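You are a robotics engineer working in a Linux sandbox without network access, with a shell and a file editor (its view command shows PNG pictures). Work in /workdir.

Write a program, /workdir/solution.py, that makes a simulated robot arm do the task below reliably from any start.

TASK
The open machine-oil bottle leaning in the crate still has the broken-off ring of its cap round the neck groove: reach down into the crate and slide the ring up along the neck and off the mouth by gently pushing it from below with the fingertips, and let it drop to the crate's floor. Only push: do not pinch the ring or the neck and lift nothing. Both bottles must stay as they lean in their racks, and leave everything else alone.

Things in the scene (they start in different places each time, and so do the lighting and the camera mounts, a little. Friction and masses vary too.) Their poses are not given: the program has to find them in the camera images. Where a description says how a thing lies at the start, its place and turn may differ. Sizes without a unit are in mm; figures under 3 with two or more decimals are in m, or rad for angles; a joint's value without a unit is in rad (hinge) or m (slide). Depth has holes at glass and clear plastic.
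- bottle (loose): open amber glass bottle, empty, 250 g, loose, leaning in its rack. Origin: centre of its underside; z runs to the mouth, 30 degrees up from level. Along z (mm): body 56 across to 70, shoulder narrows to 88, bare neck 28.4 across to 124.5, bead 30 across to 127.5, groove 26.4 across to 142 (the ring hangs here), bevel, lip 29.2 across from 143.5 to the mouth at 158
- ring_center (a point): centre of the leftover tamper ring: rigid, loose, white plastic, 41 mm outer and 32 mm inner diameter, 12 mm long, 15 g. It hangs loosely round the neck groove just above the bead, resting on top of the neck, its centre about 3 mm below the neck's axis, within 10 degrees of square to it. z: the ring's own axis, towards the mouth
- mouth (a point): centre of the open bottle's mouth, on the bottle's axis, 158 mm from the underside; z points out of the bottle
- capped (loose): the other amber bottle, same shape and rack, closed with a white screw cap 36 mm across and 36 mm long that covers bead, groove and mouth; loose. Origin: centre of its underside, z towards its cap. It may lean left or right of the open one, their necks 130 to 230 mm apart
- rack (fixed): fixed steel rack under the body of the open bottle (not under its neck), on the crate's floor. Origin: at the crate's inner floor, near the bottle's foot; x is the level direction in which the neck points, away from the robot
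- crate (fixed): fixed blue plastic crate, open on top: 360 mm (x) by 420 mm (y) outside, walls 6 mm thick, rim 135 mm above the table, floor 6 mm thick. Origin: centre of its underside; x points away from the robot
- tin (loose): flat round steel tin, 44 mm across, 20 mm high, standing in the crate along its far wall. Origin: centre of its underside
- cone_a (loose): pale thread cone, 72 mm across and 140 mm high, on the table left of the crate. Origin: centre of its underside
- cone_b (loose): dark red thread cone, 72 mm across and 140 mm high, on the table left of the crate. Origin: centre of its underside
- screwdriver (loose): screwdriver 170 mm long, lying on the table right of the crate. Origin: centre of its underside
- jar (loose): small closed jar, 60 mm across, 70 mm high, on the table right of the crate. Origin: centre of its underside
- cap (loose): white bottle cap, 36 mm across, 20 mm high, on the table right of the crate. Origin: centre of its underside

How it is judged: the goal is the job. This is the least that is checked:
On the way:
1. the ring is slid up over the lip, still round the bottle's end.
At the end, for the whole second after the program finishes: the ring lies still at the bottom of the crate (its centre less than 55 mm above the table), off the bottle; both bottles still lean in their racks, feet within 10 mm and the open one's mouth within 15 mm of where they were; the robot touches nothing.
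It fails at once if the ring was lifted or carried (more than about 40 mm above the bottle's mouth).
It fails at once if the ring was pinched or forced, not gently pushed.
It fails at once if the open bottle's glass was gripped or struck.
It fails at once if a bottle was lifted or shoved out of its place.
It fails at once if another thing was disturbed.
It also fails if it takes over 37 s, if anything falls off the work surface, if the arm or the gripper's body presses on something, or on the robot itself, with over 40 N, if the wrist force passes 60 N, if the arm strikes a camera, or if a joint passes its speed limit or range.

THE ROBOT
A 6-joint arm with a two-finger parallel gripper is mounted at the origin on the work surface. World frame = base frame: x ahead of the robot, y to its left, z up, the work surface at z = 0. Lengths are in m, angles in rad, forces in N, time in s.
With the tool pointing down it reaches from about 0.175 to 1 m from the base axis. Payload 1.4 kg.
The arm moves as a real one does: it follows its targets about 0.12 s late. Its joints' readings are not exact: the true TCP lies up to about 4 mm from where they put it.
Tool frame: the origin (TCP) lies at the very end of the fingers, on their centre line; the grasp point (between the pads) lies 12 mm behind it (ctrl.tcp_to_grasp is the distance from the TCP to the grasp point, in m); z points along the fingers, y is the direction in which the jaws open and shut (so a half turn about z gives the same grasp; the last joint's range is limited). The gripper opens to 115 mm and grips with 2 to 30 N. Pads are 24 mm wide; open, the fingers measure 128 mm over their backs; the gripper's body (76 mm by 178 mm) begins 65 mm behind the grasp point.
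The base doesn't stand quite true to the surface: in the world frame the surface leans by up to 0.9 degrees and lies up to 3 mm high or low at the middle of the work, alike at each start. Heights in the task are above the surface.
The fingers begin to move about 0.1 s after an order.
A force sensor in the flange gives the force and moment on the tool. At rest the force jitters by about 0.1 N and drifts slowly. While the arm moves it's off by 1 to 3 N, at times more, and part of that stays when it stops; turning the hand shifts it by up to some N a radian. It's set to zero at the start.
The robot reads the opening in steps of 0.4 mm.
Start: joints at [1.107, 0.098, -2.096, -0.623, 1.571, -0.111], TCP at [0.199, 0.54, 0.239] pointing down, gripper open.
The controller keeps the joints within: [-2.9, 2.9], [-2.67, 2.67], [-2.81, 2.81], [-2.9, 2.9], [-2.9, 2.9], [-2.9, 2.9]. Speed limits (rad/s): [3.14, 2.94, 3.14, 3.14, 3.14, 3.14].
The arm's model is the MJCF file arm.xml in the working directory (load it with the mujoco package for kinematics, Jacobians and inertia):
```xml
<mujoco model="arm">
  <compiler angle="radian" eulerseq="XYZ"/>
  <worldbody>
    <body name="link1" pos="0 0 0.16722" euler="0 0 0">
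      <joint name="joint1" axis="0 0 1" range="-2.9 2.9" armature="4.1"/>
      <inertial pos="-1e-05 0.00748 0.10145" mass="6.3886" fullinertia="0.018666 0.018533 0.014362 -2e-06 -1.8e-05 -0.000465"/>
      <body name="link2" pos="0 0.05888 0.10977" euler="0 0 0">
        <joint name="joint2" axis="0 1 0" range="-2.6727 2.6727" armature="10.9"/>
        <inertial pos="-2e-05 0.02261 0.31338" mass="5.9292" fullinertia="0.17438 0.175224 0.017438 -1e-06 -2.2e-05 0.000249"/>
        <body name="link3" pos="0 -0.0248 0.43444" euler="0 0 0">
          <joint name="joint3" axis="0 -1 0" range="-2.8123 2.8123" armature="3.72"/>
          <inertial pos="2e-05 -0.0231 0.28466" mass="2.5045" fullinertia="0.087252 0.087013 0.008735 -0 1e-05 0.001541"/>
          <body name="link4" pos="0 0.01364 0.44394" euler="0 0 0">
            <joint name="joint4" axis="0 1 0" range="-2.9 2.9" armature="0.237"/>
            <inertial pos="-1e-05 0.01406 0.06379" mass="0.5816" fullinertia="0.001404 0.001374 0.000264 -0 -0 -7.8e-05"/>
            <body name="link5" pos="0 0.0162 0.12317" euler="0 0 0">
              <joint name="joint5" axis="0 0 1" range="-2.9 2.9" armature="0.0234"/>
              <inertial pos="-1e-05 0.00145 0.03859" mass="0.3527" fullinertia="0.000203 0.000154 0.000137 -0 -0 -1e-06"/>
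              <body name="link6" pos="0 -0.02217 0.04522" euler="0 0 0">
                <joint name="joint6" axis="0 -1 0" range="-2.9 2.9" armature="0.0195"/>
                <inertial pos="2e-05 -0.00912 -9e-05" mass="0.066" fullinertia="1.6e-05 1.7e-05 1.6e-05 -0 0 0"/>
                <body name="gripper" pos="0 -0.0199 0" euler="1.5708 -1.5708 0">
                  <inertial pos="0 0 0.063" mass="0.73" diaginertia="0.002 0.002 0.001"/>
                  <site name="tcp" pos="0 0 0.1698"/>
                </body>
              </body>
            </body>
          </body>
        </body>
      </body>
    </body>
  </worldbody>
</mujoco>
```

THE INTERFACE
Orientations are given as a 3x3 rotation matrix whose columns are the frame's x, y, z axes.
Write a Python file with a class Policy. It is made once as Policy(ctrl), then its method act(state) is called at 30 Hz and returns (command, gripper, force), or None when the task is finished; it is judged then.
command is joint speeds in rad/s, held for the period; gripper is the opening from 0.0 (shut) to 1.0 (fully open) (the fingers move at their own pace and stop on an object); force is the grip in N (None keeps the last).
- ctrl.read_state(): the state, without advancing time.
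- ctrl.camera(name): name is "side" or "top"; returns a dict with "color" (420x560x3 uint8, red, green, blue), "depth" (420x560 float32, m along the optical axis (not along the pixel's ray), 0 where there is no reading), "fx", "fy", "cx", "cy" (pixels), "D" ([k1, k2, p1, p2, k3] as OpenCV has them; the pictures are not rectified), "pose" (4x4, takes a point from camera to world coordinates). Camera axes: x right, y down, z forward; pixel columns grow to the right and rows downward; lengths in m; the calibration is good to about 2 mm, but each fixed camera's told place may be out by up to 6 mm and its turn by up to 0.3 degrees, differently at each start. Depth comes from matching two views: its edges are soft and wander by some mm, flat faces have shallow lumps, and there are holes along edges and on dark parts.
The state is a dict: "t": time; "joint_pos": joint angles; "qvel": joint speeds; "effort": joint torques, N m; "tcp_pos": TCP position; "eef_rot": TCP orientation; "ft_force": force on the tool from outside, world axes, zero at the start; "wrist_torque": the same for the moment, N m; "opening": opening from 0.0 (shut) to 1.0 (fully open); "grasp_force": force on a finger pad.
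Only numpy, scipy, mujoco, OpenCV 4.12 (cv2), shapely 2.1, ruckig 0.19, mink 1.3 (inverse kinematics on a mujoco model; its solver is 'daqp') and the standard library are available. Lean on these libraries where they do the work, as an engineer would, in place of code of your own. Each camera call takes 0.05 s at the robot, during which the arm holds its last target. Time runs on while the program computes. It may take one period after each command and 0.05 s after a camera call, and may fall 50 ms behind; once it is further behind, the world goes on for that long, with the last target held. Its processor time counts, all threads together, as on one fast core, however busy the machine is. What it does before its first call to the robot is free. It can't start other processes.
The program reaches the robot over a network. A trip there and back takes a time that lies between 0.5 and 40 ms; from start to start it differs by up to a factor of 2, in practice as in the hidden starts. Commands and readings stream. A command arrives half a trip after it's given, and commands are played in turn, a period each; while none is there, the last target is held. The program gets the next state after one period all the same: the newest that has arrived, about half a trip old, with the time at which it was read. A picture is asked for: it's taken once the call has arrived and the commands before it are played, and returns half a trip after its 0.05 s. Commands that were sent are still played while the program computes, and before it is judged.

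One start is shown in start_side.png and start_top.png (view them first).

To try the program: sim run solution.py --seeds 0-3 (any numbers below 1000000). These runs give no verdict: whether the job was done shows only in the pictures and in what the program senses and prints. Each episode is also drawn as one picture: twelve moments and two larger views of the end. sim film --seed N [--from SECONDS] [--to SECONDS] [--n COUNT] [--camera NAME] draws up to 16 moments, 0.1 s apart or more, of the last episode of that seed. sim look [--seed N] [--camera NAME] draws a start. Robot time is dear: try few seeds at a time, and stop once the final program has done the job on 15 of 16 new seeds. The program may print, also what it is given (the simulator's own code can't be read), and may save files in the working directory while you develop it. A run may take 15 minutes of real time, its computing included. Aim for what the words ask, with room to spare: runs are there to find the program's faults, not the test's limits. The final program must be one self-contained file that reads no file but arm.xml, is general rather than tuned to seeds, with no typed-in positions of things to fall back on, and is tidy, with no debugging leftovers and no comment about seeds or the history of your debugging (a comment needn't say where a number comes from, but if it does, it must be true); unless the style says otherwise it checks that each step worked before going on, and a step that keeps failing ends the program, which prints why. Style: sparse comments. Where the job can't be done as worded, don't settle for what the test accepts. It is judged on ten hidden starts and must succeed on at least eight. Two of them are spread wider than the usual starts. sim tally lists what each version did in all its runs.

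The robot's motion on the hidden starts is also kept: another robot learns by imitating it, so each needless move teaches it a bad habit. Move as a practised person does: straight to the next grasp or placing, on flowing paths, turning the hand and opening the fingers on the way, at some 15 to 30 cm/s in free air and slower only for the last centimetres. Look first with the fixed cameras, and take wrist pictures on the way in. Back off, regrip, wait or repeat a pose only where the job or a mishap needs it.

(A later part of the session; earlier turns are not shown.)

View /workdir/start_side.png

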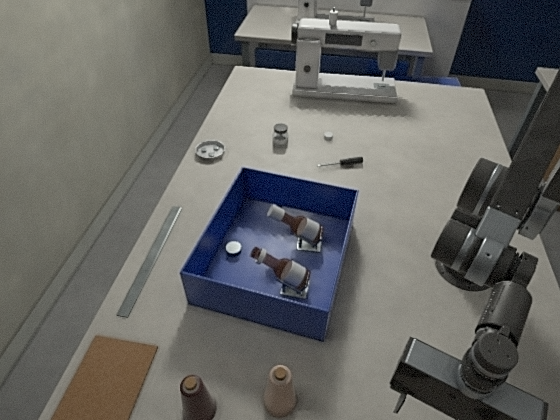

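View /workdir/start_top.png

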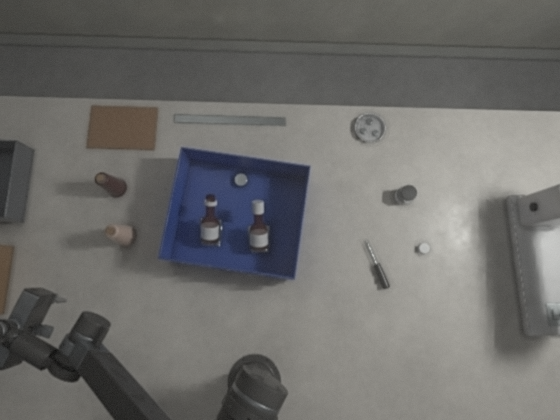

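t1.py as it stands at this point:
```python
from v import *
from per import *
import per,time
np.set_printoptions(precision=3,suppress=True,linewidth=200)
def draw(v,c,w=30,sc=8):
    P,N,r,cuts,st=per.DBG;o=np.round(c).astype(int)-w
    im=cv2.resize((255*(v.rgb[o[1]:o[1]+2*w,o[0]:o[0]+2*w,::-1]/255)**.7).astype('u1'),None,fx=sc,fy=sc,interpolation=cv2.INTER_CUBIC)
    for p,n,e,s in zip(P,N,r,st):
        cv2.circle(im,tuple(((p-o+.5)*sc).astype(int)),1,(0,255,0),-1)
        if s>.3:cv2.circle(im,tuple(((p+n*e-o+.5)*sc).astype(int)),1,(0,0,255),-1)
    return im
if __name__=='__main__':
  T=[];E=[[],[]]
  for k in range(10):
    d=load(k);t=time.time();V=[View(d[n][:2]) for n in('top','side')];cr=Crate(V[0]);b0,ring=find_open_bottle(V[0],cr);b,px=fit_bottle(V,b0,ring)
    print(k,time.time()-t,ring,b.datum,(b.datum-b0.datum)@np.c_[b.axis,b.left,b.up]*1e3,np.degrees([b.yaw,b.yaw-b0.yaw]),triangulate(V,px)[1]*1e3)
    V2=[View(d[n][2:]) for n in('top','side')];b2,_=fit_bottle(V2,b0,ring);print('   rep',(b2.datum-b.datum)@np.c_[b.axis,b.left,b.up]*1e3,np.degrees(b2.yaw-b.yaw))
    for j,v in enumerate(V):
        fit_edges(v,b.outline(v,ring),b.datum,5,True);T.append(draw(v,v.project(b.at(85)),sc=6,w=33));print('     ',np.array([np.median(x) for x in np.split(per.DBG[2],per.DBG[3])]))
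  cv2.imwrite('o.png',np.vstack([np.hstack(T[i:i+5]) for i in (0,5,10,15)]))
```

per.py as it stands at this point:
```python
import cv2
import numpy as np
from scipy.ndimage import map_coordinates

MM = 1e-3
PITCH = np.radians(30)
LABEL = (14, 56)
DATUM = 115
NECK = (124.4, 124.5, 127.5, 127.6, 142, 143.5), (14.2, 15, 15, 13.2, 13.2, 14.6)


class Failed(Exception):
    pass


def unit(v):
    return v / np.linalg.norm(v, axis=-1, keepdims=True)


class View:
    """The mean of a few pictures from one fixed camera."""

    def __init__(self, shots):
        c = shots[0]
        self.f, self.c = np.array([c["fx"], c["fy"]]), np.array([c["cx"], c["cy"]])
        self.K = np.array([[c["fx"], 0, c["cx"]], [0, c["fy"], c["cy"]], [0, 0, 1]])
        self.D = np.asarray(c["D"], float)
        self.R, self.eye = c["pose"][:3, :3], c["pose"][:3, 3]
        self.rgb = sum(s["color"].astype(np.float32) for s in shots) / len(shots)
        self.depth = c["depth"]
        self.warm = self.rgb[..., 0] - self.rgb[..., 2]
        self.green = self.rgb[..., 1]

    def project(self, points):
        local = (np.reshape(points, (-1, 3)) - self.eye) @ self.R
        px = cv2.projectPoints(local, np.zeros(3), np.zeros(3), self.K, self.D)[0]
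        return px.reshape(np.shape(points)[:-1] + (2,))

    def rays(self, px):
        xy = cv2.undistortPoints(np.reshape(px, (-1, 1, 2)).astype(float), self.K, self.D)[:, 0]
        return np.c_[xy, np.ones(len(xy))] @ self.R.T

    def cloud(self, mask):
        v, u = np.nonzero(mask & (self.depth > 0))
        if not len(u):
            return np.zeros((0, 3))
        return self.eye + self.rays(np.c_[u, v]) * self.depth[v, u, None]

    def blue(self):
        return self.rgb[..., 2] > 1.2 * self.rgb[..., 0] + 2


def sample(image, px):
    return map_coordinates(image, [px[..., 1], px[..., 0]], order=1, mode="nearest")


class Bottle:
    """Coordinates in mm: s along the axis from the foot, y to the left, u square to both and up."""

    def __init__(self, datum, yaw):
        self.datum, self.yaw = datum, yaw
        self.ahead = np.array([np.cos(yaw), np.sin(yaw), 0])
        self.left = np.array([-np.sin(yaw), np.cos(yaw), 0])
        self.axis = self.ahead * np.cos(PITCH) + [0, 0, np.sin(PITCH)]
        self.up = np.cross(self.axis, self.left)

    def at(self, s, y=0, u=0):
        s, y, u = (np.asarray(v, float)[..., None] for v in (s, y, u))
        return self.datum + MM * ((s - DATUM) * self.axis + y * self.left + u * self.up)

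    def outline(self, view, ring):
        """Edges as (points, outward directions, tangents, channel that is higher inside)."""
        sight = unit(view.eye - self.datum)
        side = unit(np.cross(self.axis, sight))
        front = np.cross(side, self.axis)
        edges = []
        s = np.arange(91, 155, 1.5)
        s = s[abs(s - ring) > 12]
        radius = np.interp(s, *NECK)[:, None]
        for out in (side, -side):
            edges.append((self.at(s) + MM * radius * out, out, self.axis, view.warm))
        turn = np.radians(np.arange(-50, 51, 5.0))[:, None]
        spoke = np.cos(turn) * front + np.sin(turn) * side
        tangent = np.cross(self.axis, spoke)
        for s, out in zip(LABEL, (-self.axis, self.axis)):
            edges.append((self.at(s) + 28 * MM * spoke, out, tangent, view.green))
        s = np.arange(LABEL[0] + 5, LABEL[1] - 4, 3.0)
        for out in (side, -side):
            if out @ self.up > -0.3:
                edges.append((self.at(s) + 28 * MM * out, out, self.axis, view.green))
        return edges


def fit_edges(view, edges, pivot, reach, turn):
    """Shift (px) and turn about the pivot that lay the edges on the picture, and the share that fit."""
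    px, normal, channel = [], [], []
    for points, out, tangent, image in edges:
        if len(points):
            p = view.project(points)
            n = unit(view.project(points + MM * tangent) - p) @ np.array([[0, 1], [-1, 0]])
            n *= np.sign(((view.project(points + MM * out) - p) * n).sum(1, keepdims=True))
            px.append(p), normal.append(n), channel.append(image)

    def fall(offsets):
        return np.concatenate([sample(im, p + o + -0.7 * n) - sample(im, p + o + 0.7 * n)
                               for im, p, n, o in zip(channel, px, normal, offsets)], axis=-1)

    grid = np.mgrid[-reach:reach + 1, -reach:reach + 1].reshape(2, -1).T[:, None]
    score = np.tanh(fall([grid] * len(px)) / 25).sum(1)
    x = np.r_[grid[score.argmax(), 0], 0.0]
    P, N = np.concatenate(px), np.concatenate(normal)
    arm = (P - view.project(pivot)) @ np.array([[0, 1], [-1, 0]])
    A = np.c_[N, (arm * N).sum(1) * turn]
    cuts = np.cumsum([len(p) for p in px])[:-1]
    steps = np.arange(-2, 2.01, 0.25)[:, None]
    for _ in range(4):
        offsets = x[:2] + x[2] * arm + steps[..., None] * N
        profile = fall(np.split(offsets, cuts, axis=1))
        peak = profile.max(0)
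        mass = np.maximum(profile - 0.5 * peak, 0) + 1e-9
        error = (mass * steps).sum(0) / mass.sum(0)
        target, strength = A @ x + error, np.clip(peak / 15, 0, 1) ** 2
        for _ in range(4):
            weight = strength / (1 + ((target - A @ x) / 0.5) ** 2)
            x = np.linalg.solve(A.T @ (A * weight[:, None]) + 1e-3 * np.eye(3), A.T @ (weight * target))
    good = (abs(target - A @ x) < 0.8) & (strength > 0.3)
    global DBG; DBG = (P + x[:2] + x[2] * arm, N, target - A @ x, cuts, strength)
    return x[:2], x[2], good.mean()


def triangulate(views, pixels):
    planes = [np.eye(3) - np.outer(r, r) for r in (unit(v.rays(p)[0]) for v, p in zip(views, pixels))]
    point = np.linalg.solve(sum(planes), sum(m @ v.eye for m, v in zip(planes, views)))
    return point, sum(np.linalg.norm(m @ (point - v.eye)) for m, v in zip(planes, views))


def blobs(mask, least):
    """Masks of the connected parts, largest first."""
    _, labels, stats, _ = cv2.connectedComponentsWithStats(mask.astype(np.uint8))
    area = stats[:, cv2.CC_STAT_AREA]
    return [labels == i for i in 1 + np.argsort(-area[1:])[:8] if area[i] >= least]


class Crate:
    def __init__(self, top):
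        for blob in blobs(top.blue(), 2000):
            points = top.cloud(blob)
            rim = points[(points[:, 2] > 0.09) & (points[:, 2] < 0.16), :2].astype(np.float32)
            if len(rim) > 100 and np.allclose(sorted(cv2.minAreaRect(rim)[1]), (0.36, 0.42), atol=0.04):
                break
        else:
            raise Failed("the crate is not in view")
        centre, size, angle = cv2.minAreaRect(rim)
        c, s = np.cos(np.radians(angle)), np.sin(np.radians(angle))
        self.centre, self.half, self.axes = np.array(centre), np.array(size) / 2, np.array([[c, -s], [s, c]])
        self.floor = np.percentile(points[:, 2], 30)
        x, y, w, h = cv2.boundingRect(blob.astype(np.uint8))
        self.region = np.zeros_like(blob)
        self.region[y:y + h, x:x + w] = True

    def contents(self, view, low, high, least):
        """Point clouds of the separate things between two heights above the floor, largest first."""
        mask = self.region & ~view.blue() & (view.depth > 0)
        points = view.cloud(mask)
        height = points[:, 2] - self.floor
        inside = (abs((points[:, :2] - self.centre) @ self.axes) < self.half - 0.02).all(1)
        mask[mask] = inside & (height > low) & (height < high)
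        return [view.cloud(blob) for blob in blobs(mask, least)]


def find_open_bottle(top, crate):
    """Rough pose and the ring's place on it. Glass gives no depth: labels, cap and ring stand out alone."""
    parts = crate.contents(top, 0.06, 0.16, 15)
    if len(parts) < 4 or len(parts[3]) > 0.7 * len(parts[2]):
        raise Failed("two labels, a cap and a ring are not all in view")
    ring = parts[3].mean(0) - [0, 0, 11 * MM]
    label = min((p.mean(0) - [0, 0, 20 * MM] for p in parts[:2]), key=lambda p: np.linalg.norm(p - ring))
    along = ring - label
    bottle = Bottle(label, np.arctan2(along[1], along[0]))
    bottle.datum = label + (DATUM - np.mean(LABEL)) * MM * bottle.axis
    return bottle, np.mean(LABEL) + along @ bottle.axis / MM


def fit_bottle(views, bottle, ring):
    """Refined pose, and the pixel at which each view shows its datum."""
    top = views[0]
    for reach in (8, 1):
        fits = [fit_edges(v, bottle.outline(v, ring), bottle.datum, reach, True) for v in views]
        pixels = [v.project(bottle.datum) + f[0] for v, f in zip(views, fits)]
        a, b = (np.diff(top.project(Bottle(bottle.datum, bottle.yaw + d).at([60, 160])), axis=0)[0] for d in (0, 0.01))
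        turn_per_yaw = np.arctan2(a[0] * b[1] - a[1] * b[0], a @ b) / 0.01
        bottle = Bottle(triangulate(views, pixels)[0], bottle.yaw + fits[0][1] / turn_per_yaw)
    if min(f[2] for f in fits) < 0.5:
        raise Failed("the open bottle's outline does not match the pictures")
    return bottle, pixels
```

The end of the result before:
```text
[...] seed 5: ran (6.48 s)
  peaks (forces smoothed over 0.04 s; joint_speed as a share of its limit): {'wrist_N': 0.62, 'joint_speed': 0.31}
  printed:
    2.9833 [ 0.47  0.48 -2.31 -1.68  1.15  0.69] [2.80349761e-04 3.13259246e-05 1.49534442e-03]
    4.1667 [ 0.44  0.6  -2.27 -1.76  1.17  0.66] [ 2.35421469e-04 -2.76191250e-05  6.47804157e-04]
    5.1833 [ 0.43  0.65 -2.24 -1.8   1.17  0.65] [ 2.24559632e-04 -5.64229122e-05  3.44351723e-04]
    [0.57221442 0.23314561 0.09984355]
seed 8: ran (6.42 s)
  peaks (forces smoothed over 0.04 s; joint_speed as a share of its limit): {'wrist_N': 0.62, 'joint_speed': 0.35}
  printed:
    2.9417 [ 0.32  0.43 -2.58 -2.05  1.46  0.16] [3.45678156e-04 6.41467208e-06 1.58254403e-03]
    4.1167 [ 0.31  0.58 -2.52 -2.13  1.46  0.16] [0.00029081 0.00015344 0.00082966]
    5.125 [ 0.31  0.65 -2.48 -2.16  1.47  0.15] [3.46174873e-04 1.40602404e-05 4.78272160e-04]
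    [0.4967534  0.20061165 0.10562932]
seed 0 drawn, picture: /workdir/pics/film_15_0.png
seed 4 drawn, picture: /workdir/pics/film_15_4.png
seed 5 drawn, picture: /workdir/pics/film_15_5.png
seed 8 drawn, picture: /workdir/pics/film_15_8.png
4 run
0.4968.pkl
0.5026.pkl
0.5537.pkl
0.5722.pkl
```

```bash
cd /workdir; cat >> per.py <<'E'


def finger_edges(view, empty, state):
    """The fingertips' outline where the hand does not hide it and the empty scene is blue behind it."""
    tcp, R = state["tcp_pos"], state["eef_rot"]
    eye = (view.eye - tcp) @ R / MM
    backdrop = cv2.erode(empty.blue().astype(np.uint8), np.ones((3, 3)))
    inner = state["opening"] * STROKE / 2
    boxes = [np.array([[-12, min(y), -80], [12, max(y), 0]]) for y in np.outer([1, -1], [inner, inner + FINGER])]
    edges = []
    for box, other in zip(boxes, boxes[::-1]):
        for i, j in ((0, 1), (0, 2), (1, 2)):
            k = 3 - i - j
            for a, b in np.ndindex(2, 2):
                out_i, out_j = np.eye(3)[i] * (2 * a - 1), np.eye(3)[j] * (2 * b - 1)
                facing = (eye - box[a]) @ out_i > 0, (eye - box[b]) @ out_j > 0
                if facing[0] == facing[1] or (j == 2 and b == 0):
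                    continue
                run = np.arange(max(box[0, k], -40) + 1.5, box[1, k] - 1, 1.5)
                points = np.zeros((len(run), 3))
                points[:, i], points[:, j], points[:, k] = box[a, i], box[b, j], run
                clear = ~hidden(points, eye, HAND_BODY) & ~hidden(points, eye, other + [[-5], [5]])
                points = tcp + MM * points[clear] @ R.T
                edges.append((points, R @ (out_j if facing[0] else out_i) * 0 + R @ (out_i + out_j), R[:, k], view.warm))
    return edges


def hidden(points, eye, box):
    t = (box[:, None] - points) / (eye - points)
    return np.maximum(t.min(0).max(1), 0) < t.max(0).min(1)
E
sed -i 's/^DATUM = 115/DATUM = 115\nSTROKE, FINGER = 115, 6.5\nHAND_BODY = np.array([[-28, -95, -200], [28, 95, -76]])/' per.py
cat > t2.py <<'E'
from t1 import *
T=[]
for f in sorted(glob.glob('hov/*')):
    o=pickle.load(open(f,'rb'));V0=[View(x) for x in o[0][1:]];print(f)
    for j in (0,1):
      for st,*cs in o[1:]:
        v=View(cs[j]);r=fit_edges(v,finger_edges(v,V0[j],st),st['tcp_pos'],6,False)
        print(j,r[0],round(r[2],2),np.array([np.median(x) for x in np.split(per.DBG[2],per.DBG[3])]));T.append(draw(v,v.project(st['tcp_pos']),w=27,sc=6))
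cv2.imwrite('o.png',np.vstack([np.hstack(T[i:i+6]) for i in range(0,len(T),6)]))
E
python t2.py
```

View /workdir/o.png

View /workdir/pics/film_15_8.png

```text
hov/0.4968.pkl
0 [0.746 1.492] 0.41 [-0.585 -0.016 -0.063  0.016  0.239 -0.016  1.241]
0 [ 1.406 -3.556] 0.0 [ 0.295  0.585 -1.742  0.008  0.151  0.036  0.68 ]
0 [ 1.342 -3.257] 0.0 [ 0.64  -2.023  0.473 -0.283 -0.344]
1 [6.049 5.906] 0.27 [ 0.422  0.732  0.24  -0.045  0.345 -0.04  -0.102]
1 [-4.05  -8.568] 0.33 [ 0.417 -2.166 -1.531  1.632 -0.043  0.469 -0.008]
1 [ 1.764 -2.354] 0.5 [-0.158 -0.084 -0.639  0.057 -0.005  0.005 -0.103]
hov/0.5026.pkl
0 [-0.171 -4.231] 0.01 [ 0.065 -1.992  0.284  0.896  0.229]
0 [ 0.25  -6.201] 0.0 [-0.41  -6.044 -0.168  0.352  0.348]
0 [-0.192 -5.447] 0.0 [ 1.441  0.386 -1.239 -0.399  0.362]
1 [ 7.232 -3.462] 0.65 [-1.022  0.096 -0.506 -0.     0.021  1.849]
1 [6.395 7.924] 0.41 [ 1.402  1.422  0.942 -0.05   0.033  0.025]
1 [-1.5   -6.755] 0.47 [-0.967 -0.97  -0.703 -0.004 -1.509  0.022]
hov/0.5537.pkl
0 [-1.069  2.586] 0.06 [-0.637 -0.106  0.242 -0.116  0.809 -0.062  1.488]
0 [ 3.095 -3.379] 0.0 [-1.431  0.301 -0.043  0.171 -0.061]
0 [ 2.296 -2.262] 0.0 [-0.702 -1.046 -0.051 -0.095  0.116]
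1 [-9.496 -4.072] 0.82 [-0.007  0.112  0.016]
1 [-1.313 -9.278] 0.86 [0.023 1.505 0.037]
1 [ 4.946 -6.367] 0.79 [-0.044 -0.027]
hov/0.5722.pkl
0 [ 0.821 -0.267] 0.0 [-1.767  0.003 -0.435 -1.151  0.152  0.076  0.519]
0 [ 1.965 -1.6  ] 0.0 [ 1.822  0.919 -0.181 -0.299  0.18   1.038  0.016]
0 [ 0.421 -0.93 ] 0.09 [-0.683  0.357  0.291  0.387  0.086 -0.06  -0.021]
1 [ 5.097 -5.745] 0.8 [ 1.995  0.002 -0.014]
1 [1.488 1.049] 1.0 [0.016]
Traceback (most recent call last):
  File "/workdir/t2.py", line 7, in <module>
    v=View(cs[j]);r=fit_edges(v,finger_edges(v,V0[j],st),st['tcp_pos'],6,False)
                    ~~~~~~~~~^^^^^^^^^^^^^^^^^^^^^^^^^^^^^^^^^^^^^^^^^^^^^^^^^^
  File "/workdir/per.py", line 111, in fit_edges
    score = np.tanh(fall([grid] * len(px)) / 25).sum(1)
                    ~~~~^^^^^^^^^^^^^^^^^^
  File "/workdir/per.py", line 107, in fall
    return np.concatenate([sample(im, p + o + -0.7 * n) - sample(im, p + o + 0.7 * n)
           ~~~~~~~~~~~~~~^^^^^^^^^^^^^^^^^^^^^^^^^^^^^^^^^^^^^^^^^^^^^^^^^^^^^^^^^^^^
ValueError: need at least one array to concatenate
```

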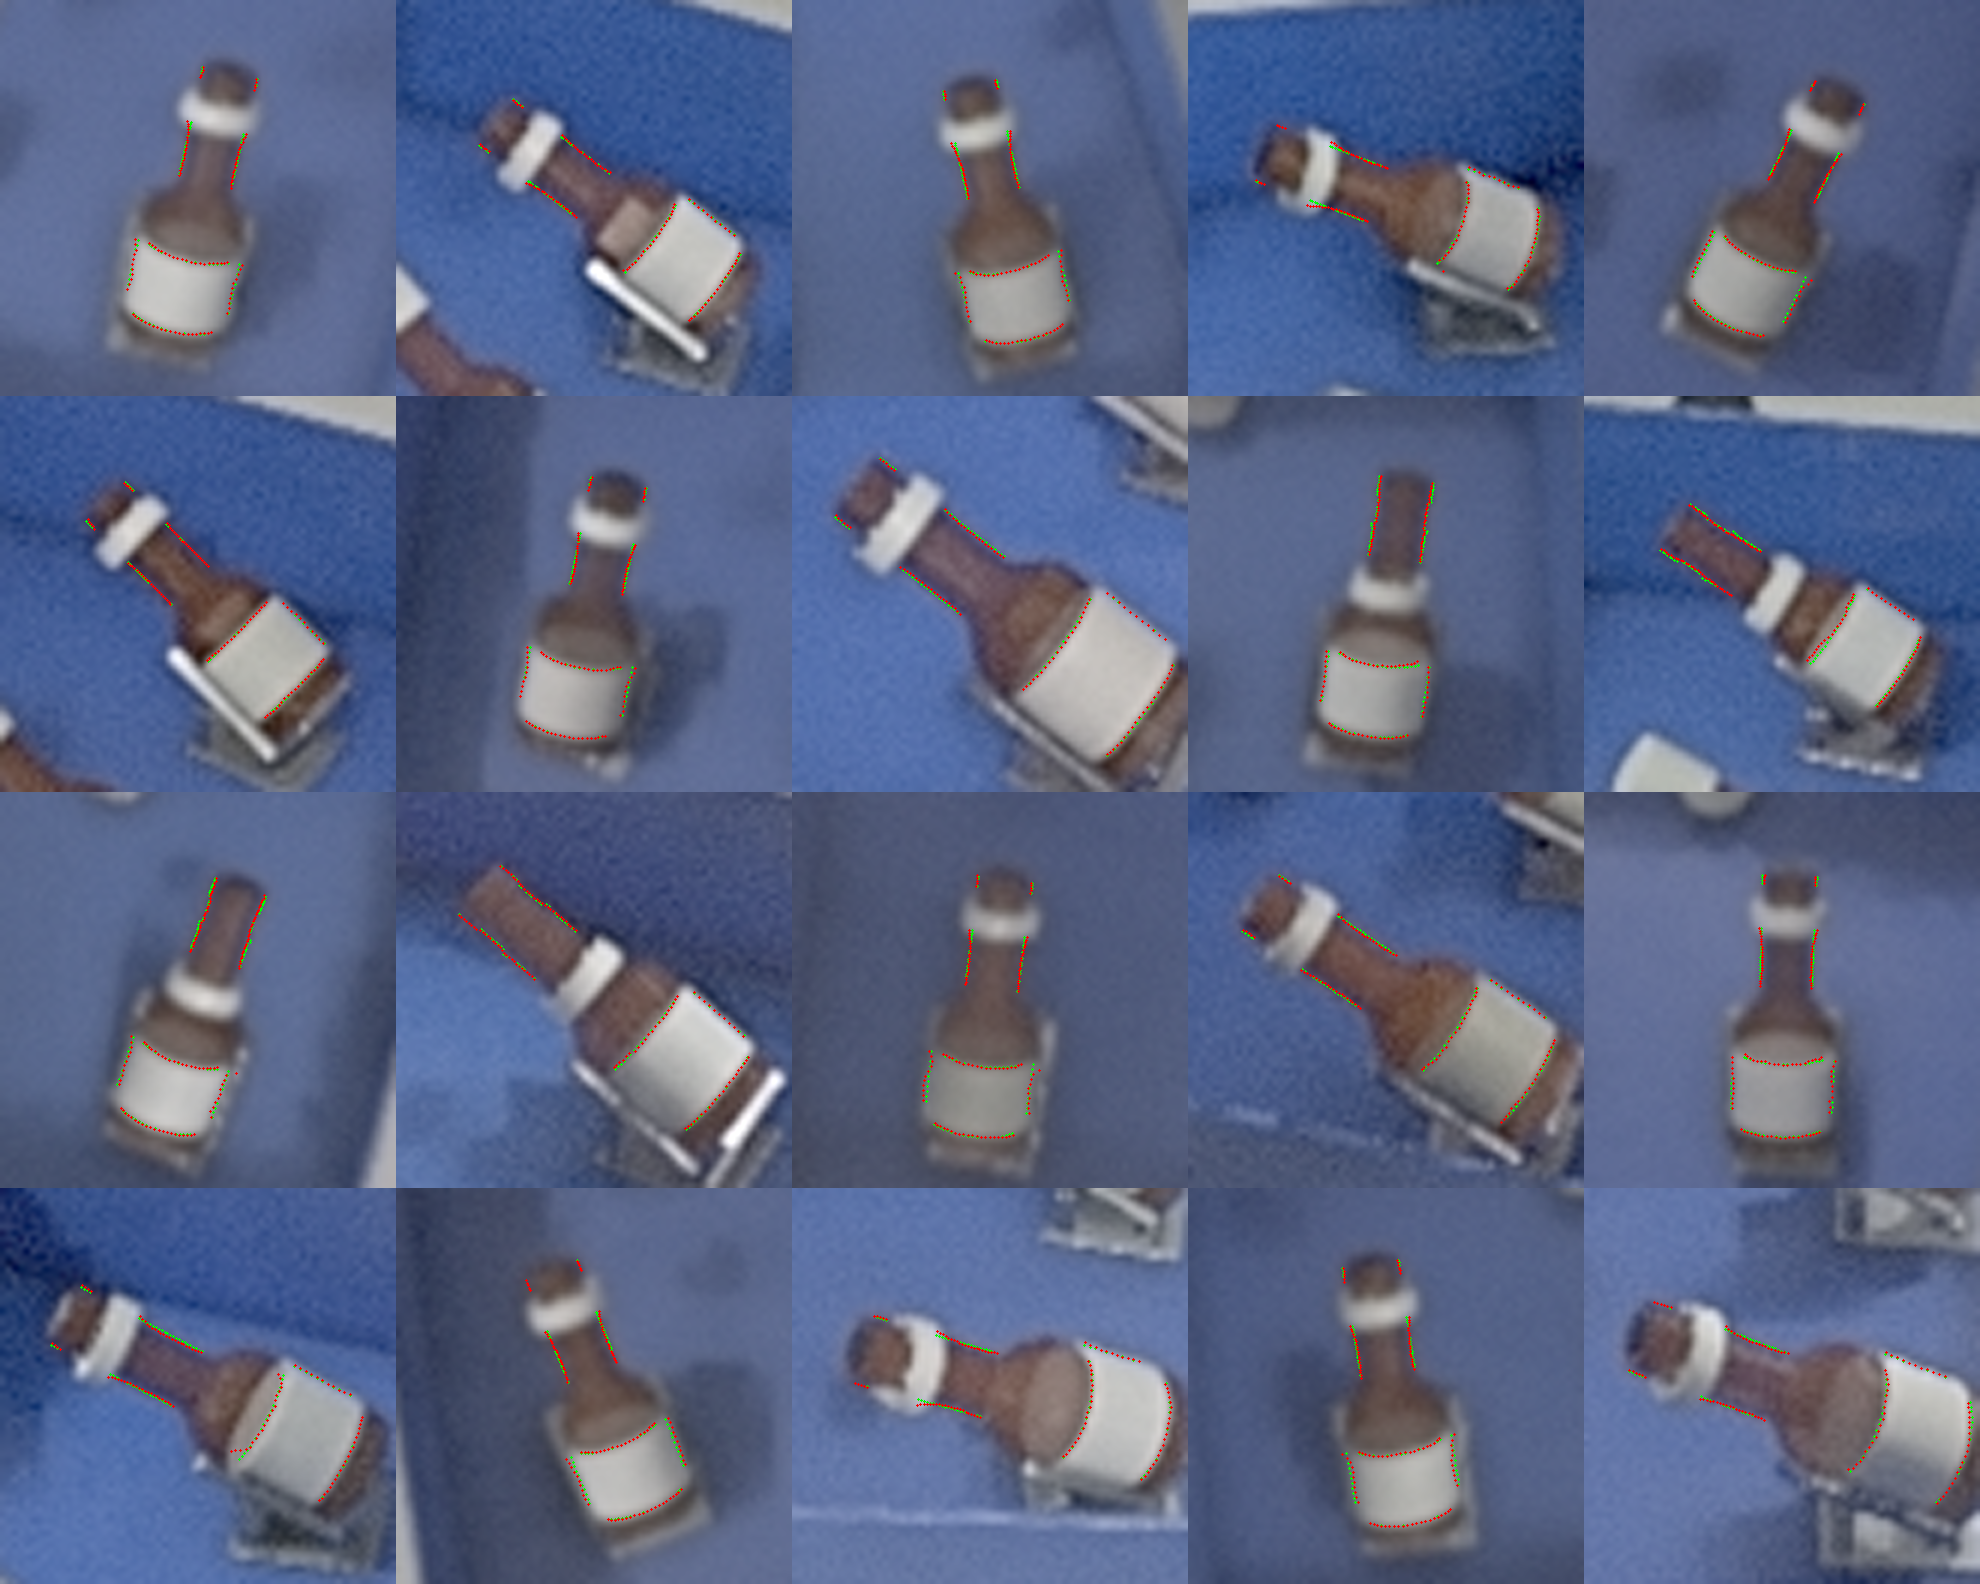

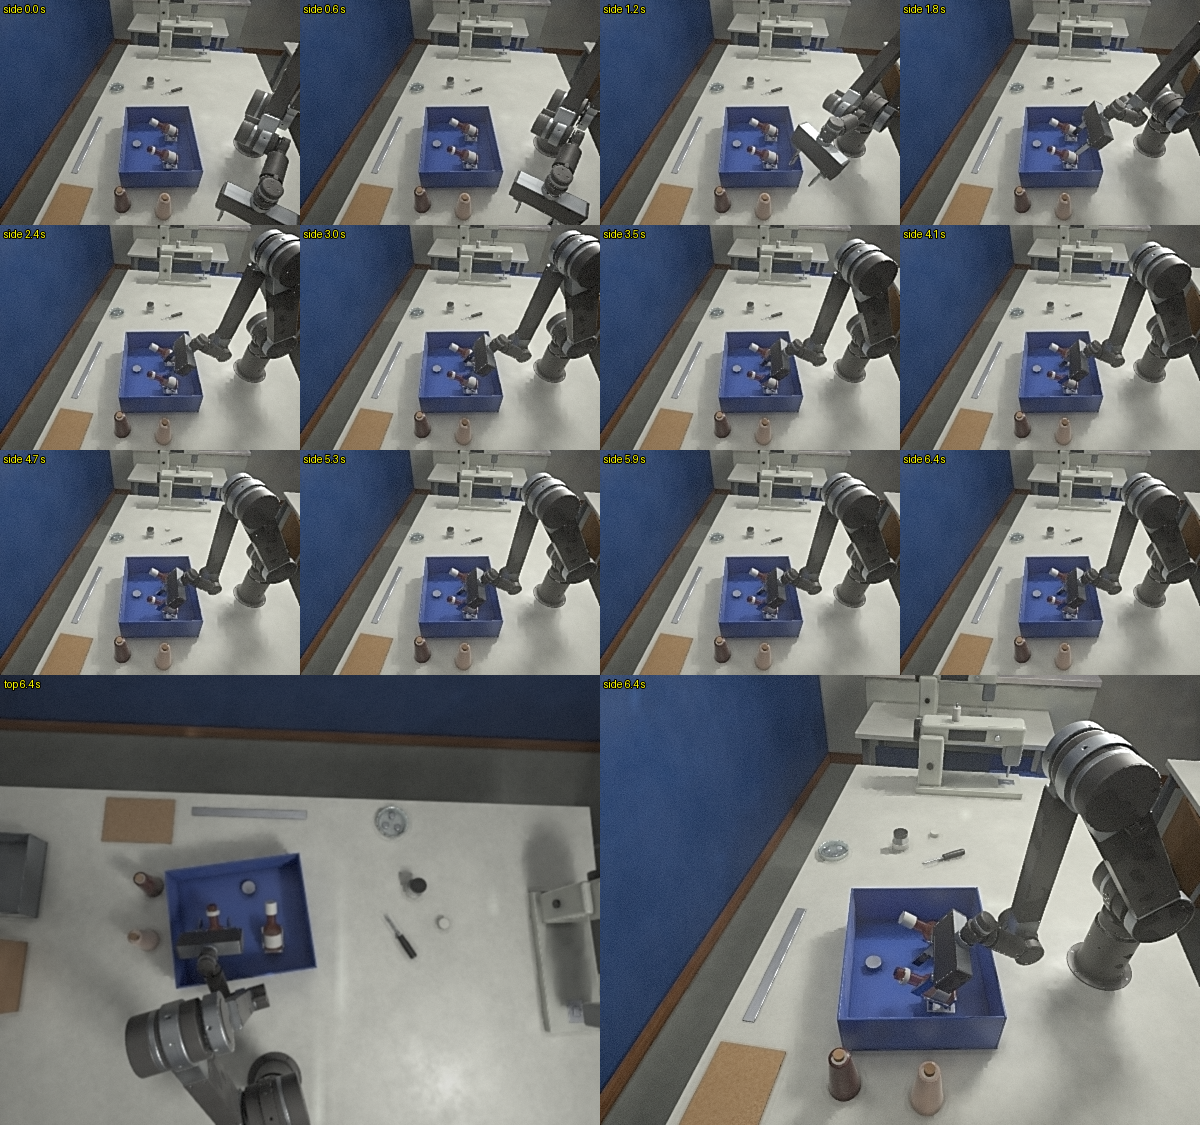

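```bash
cd /workdir; cat > t3.py <<'E'
from t1 import *
T=[]
for f in sorted(glob.glob('hov/*')):
    o=pickle.load(open(f,'rb'))
    for j in (0,1):
      for st,*cs in o[1:]:
        v=View(cs[j]);w=33;sc=5;c=np.round(v.project(st['tcp_pos']-.03*st['eef_rot'][:,2])).astype(int)-w
        im=cv2.resize((255*(v.rgb[c[1]:c[1]+2*w,c[0]:c[0]+2*w,::-1]/255)**.6).astype('u1'),None,fx=sc,fy=sc,interpolation=cv2.INTER_CUBIC)
        for sg in(1,-1):
          for x in(-12,12):
            p=v.project(st['tcp_pos']+st['eef_rot']@[x,sg*(st['opening']*57.5+3),0]*1e-3);cv2.circle(im,tuple(((p-c+.5)*sc).astype(int)),1,(0,255,0),-1)
        T.append(im)
cv2.imwrite('o.png',np.vstack([np.hstack(T[i:i+6]) for i in range(0,len(T),6)]))
E
python t3.py
```

View /workdir/o.png

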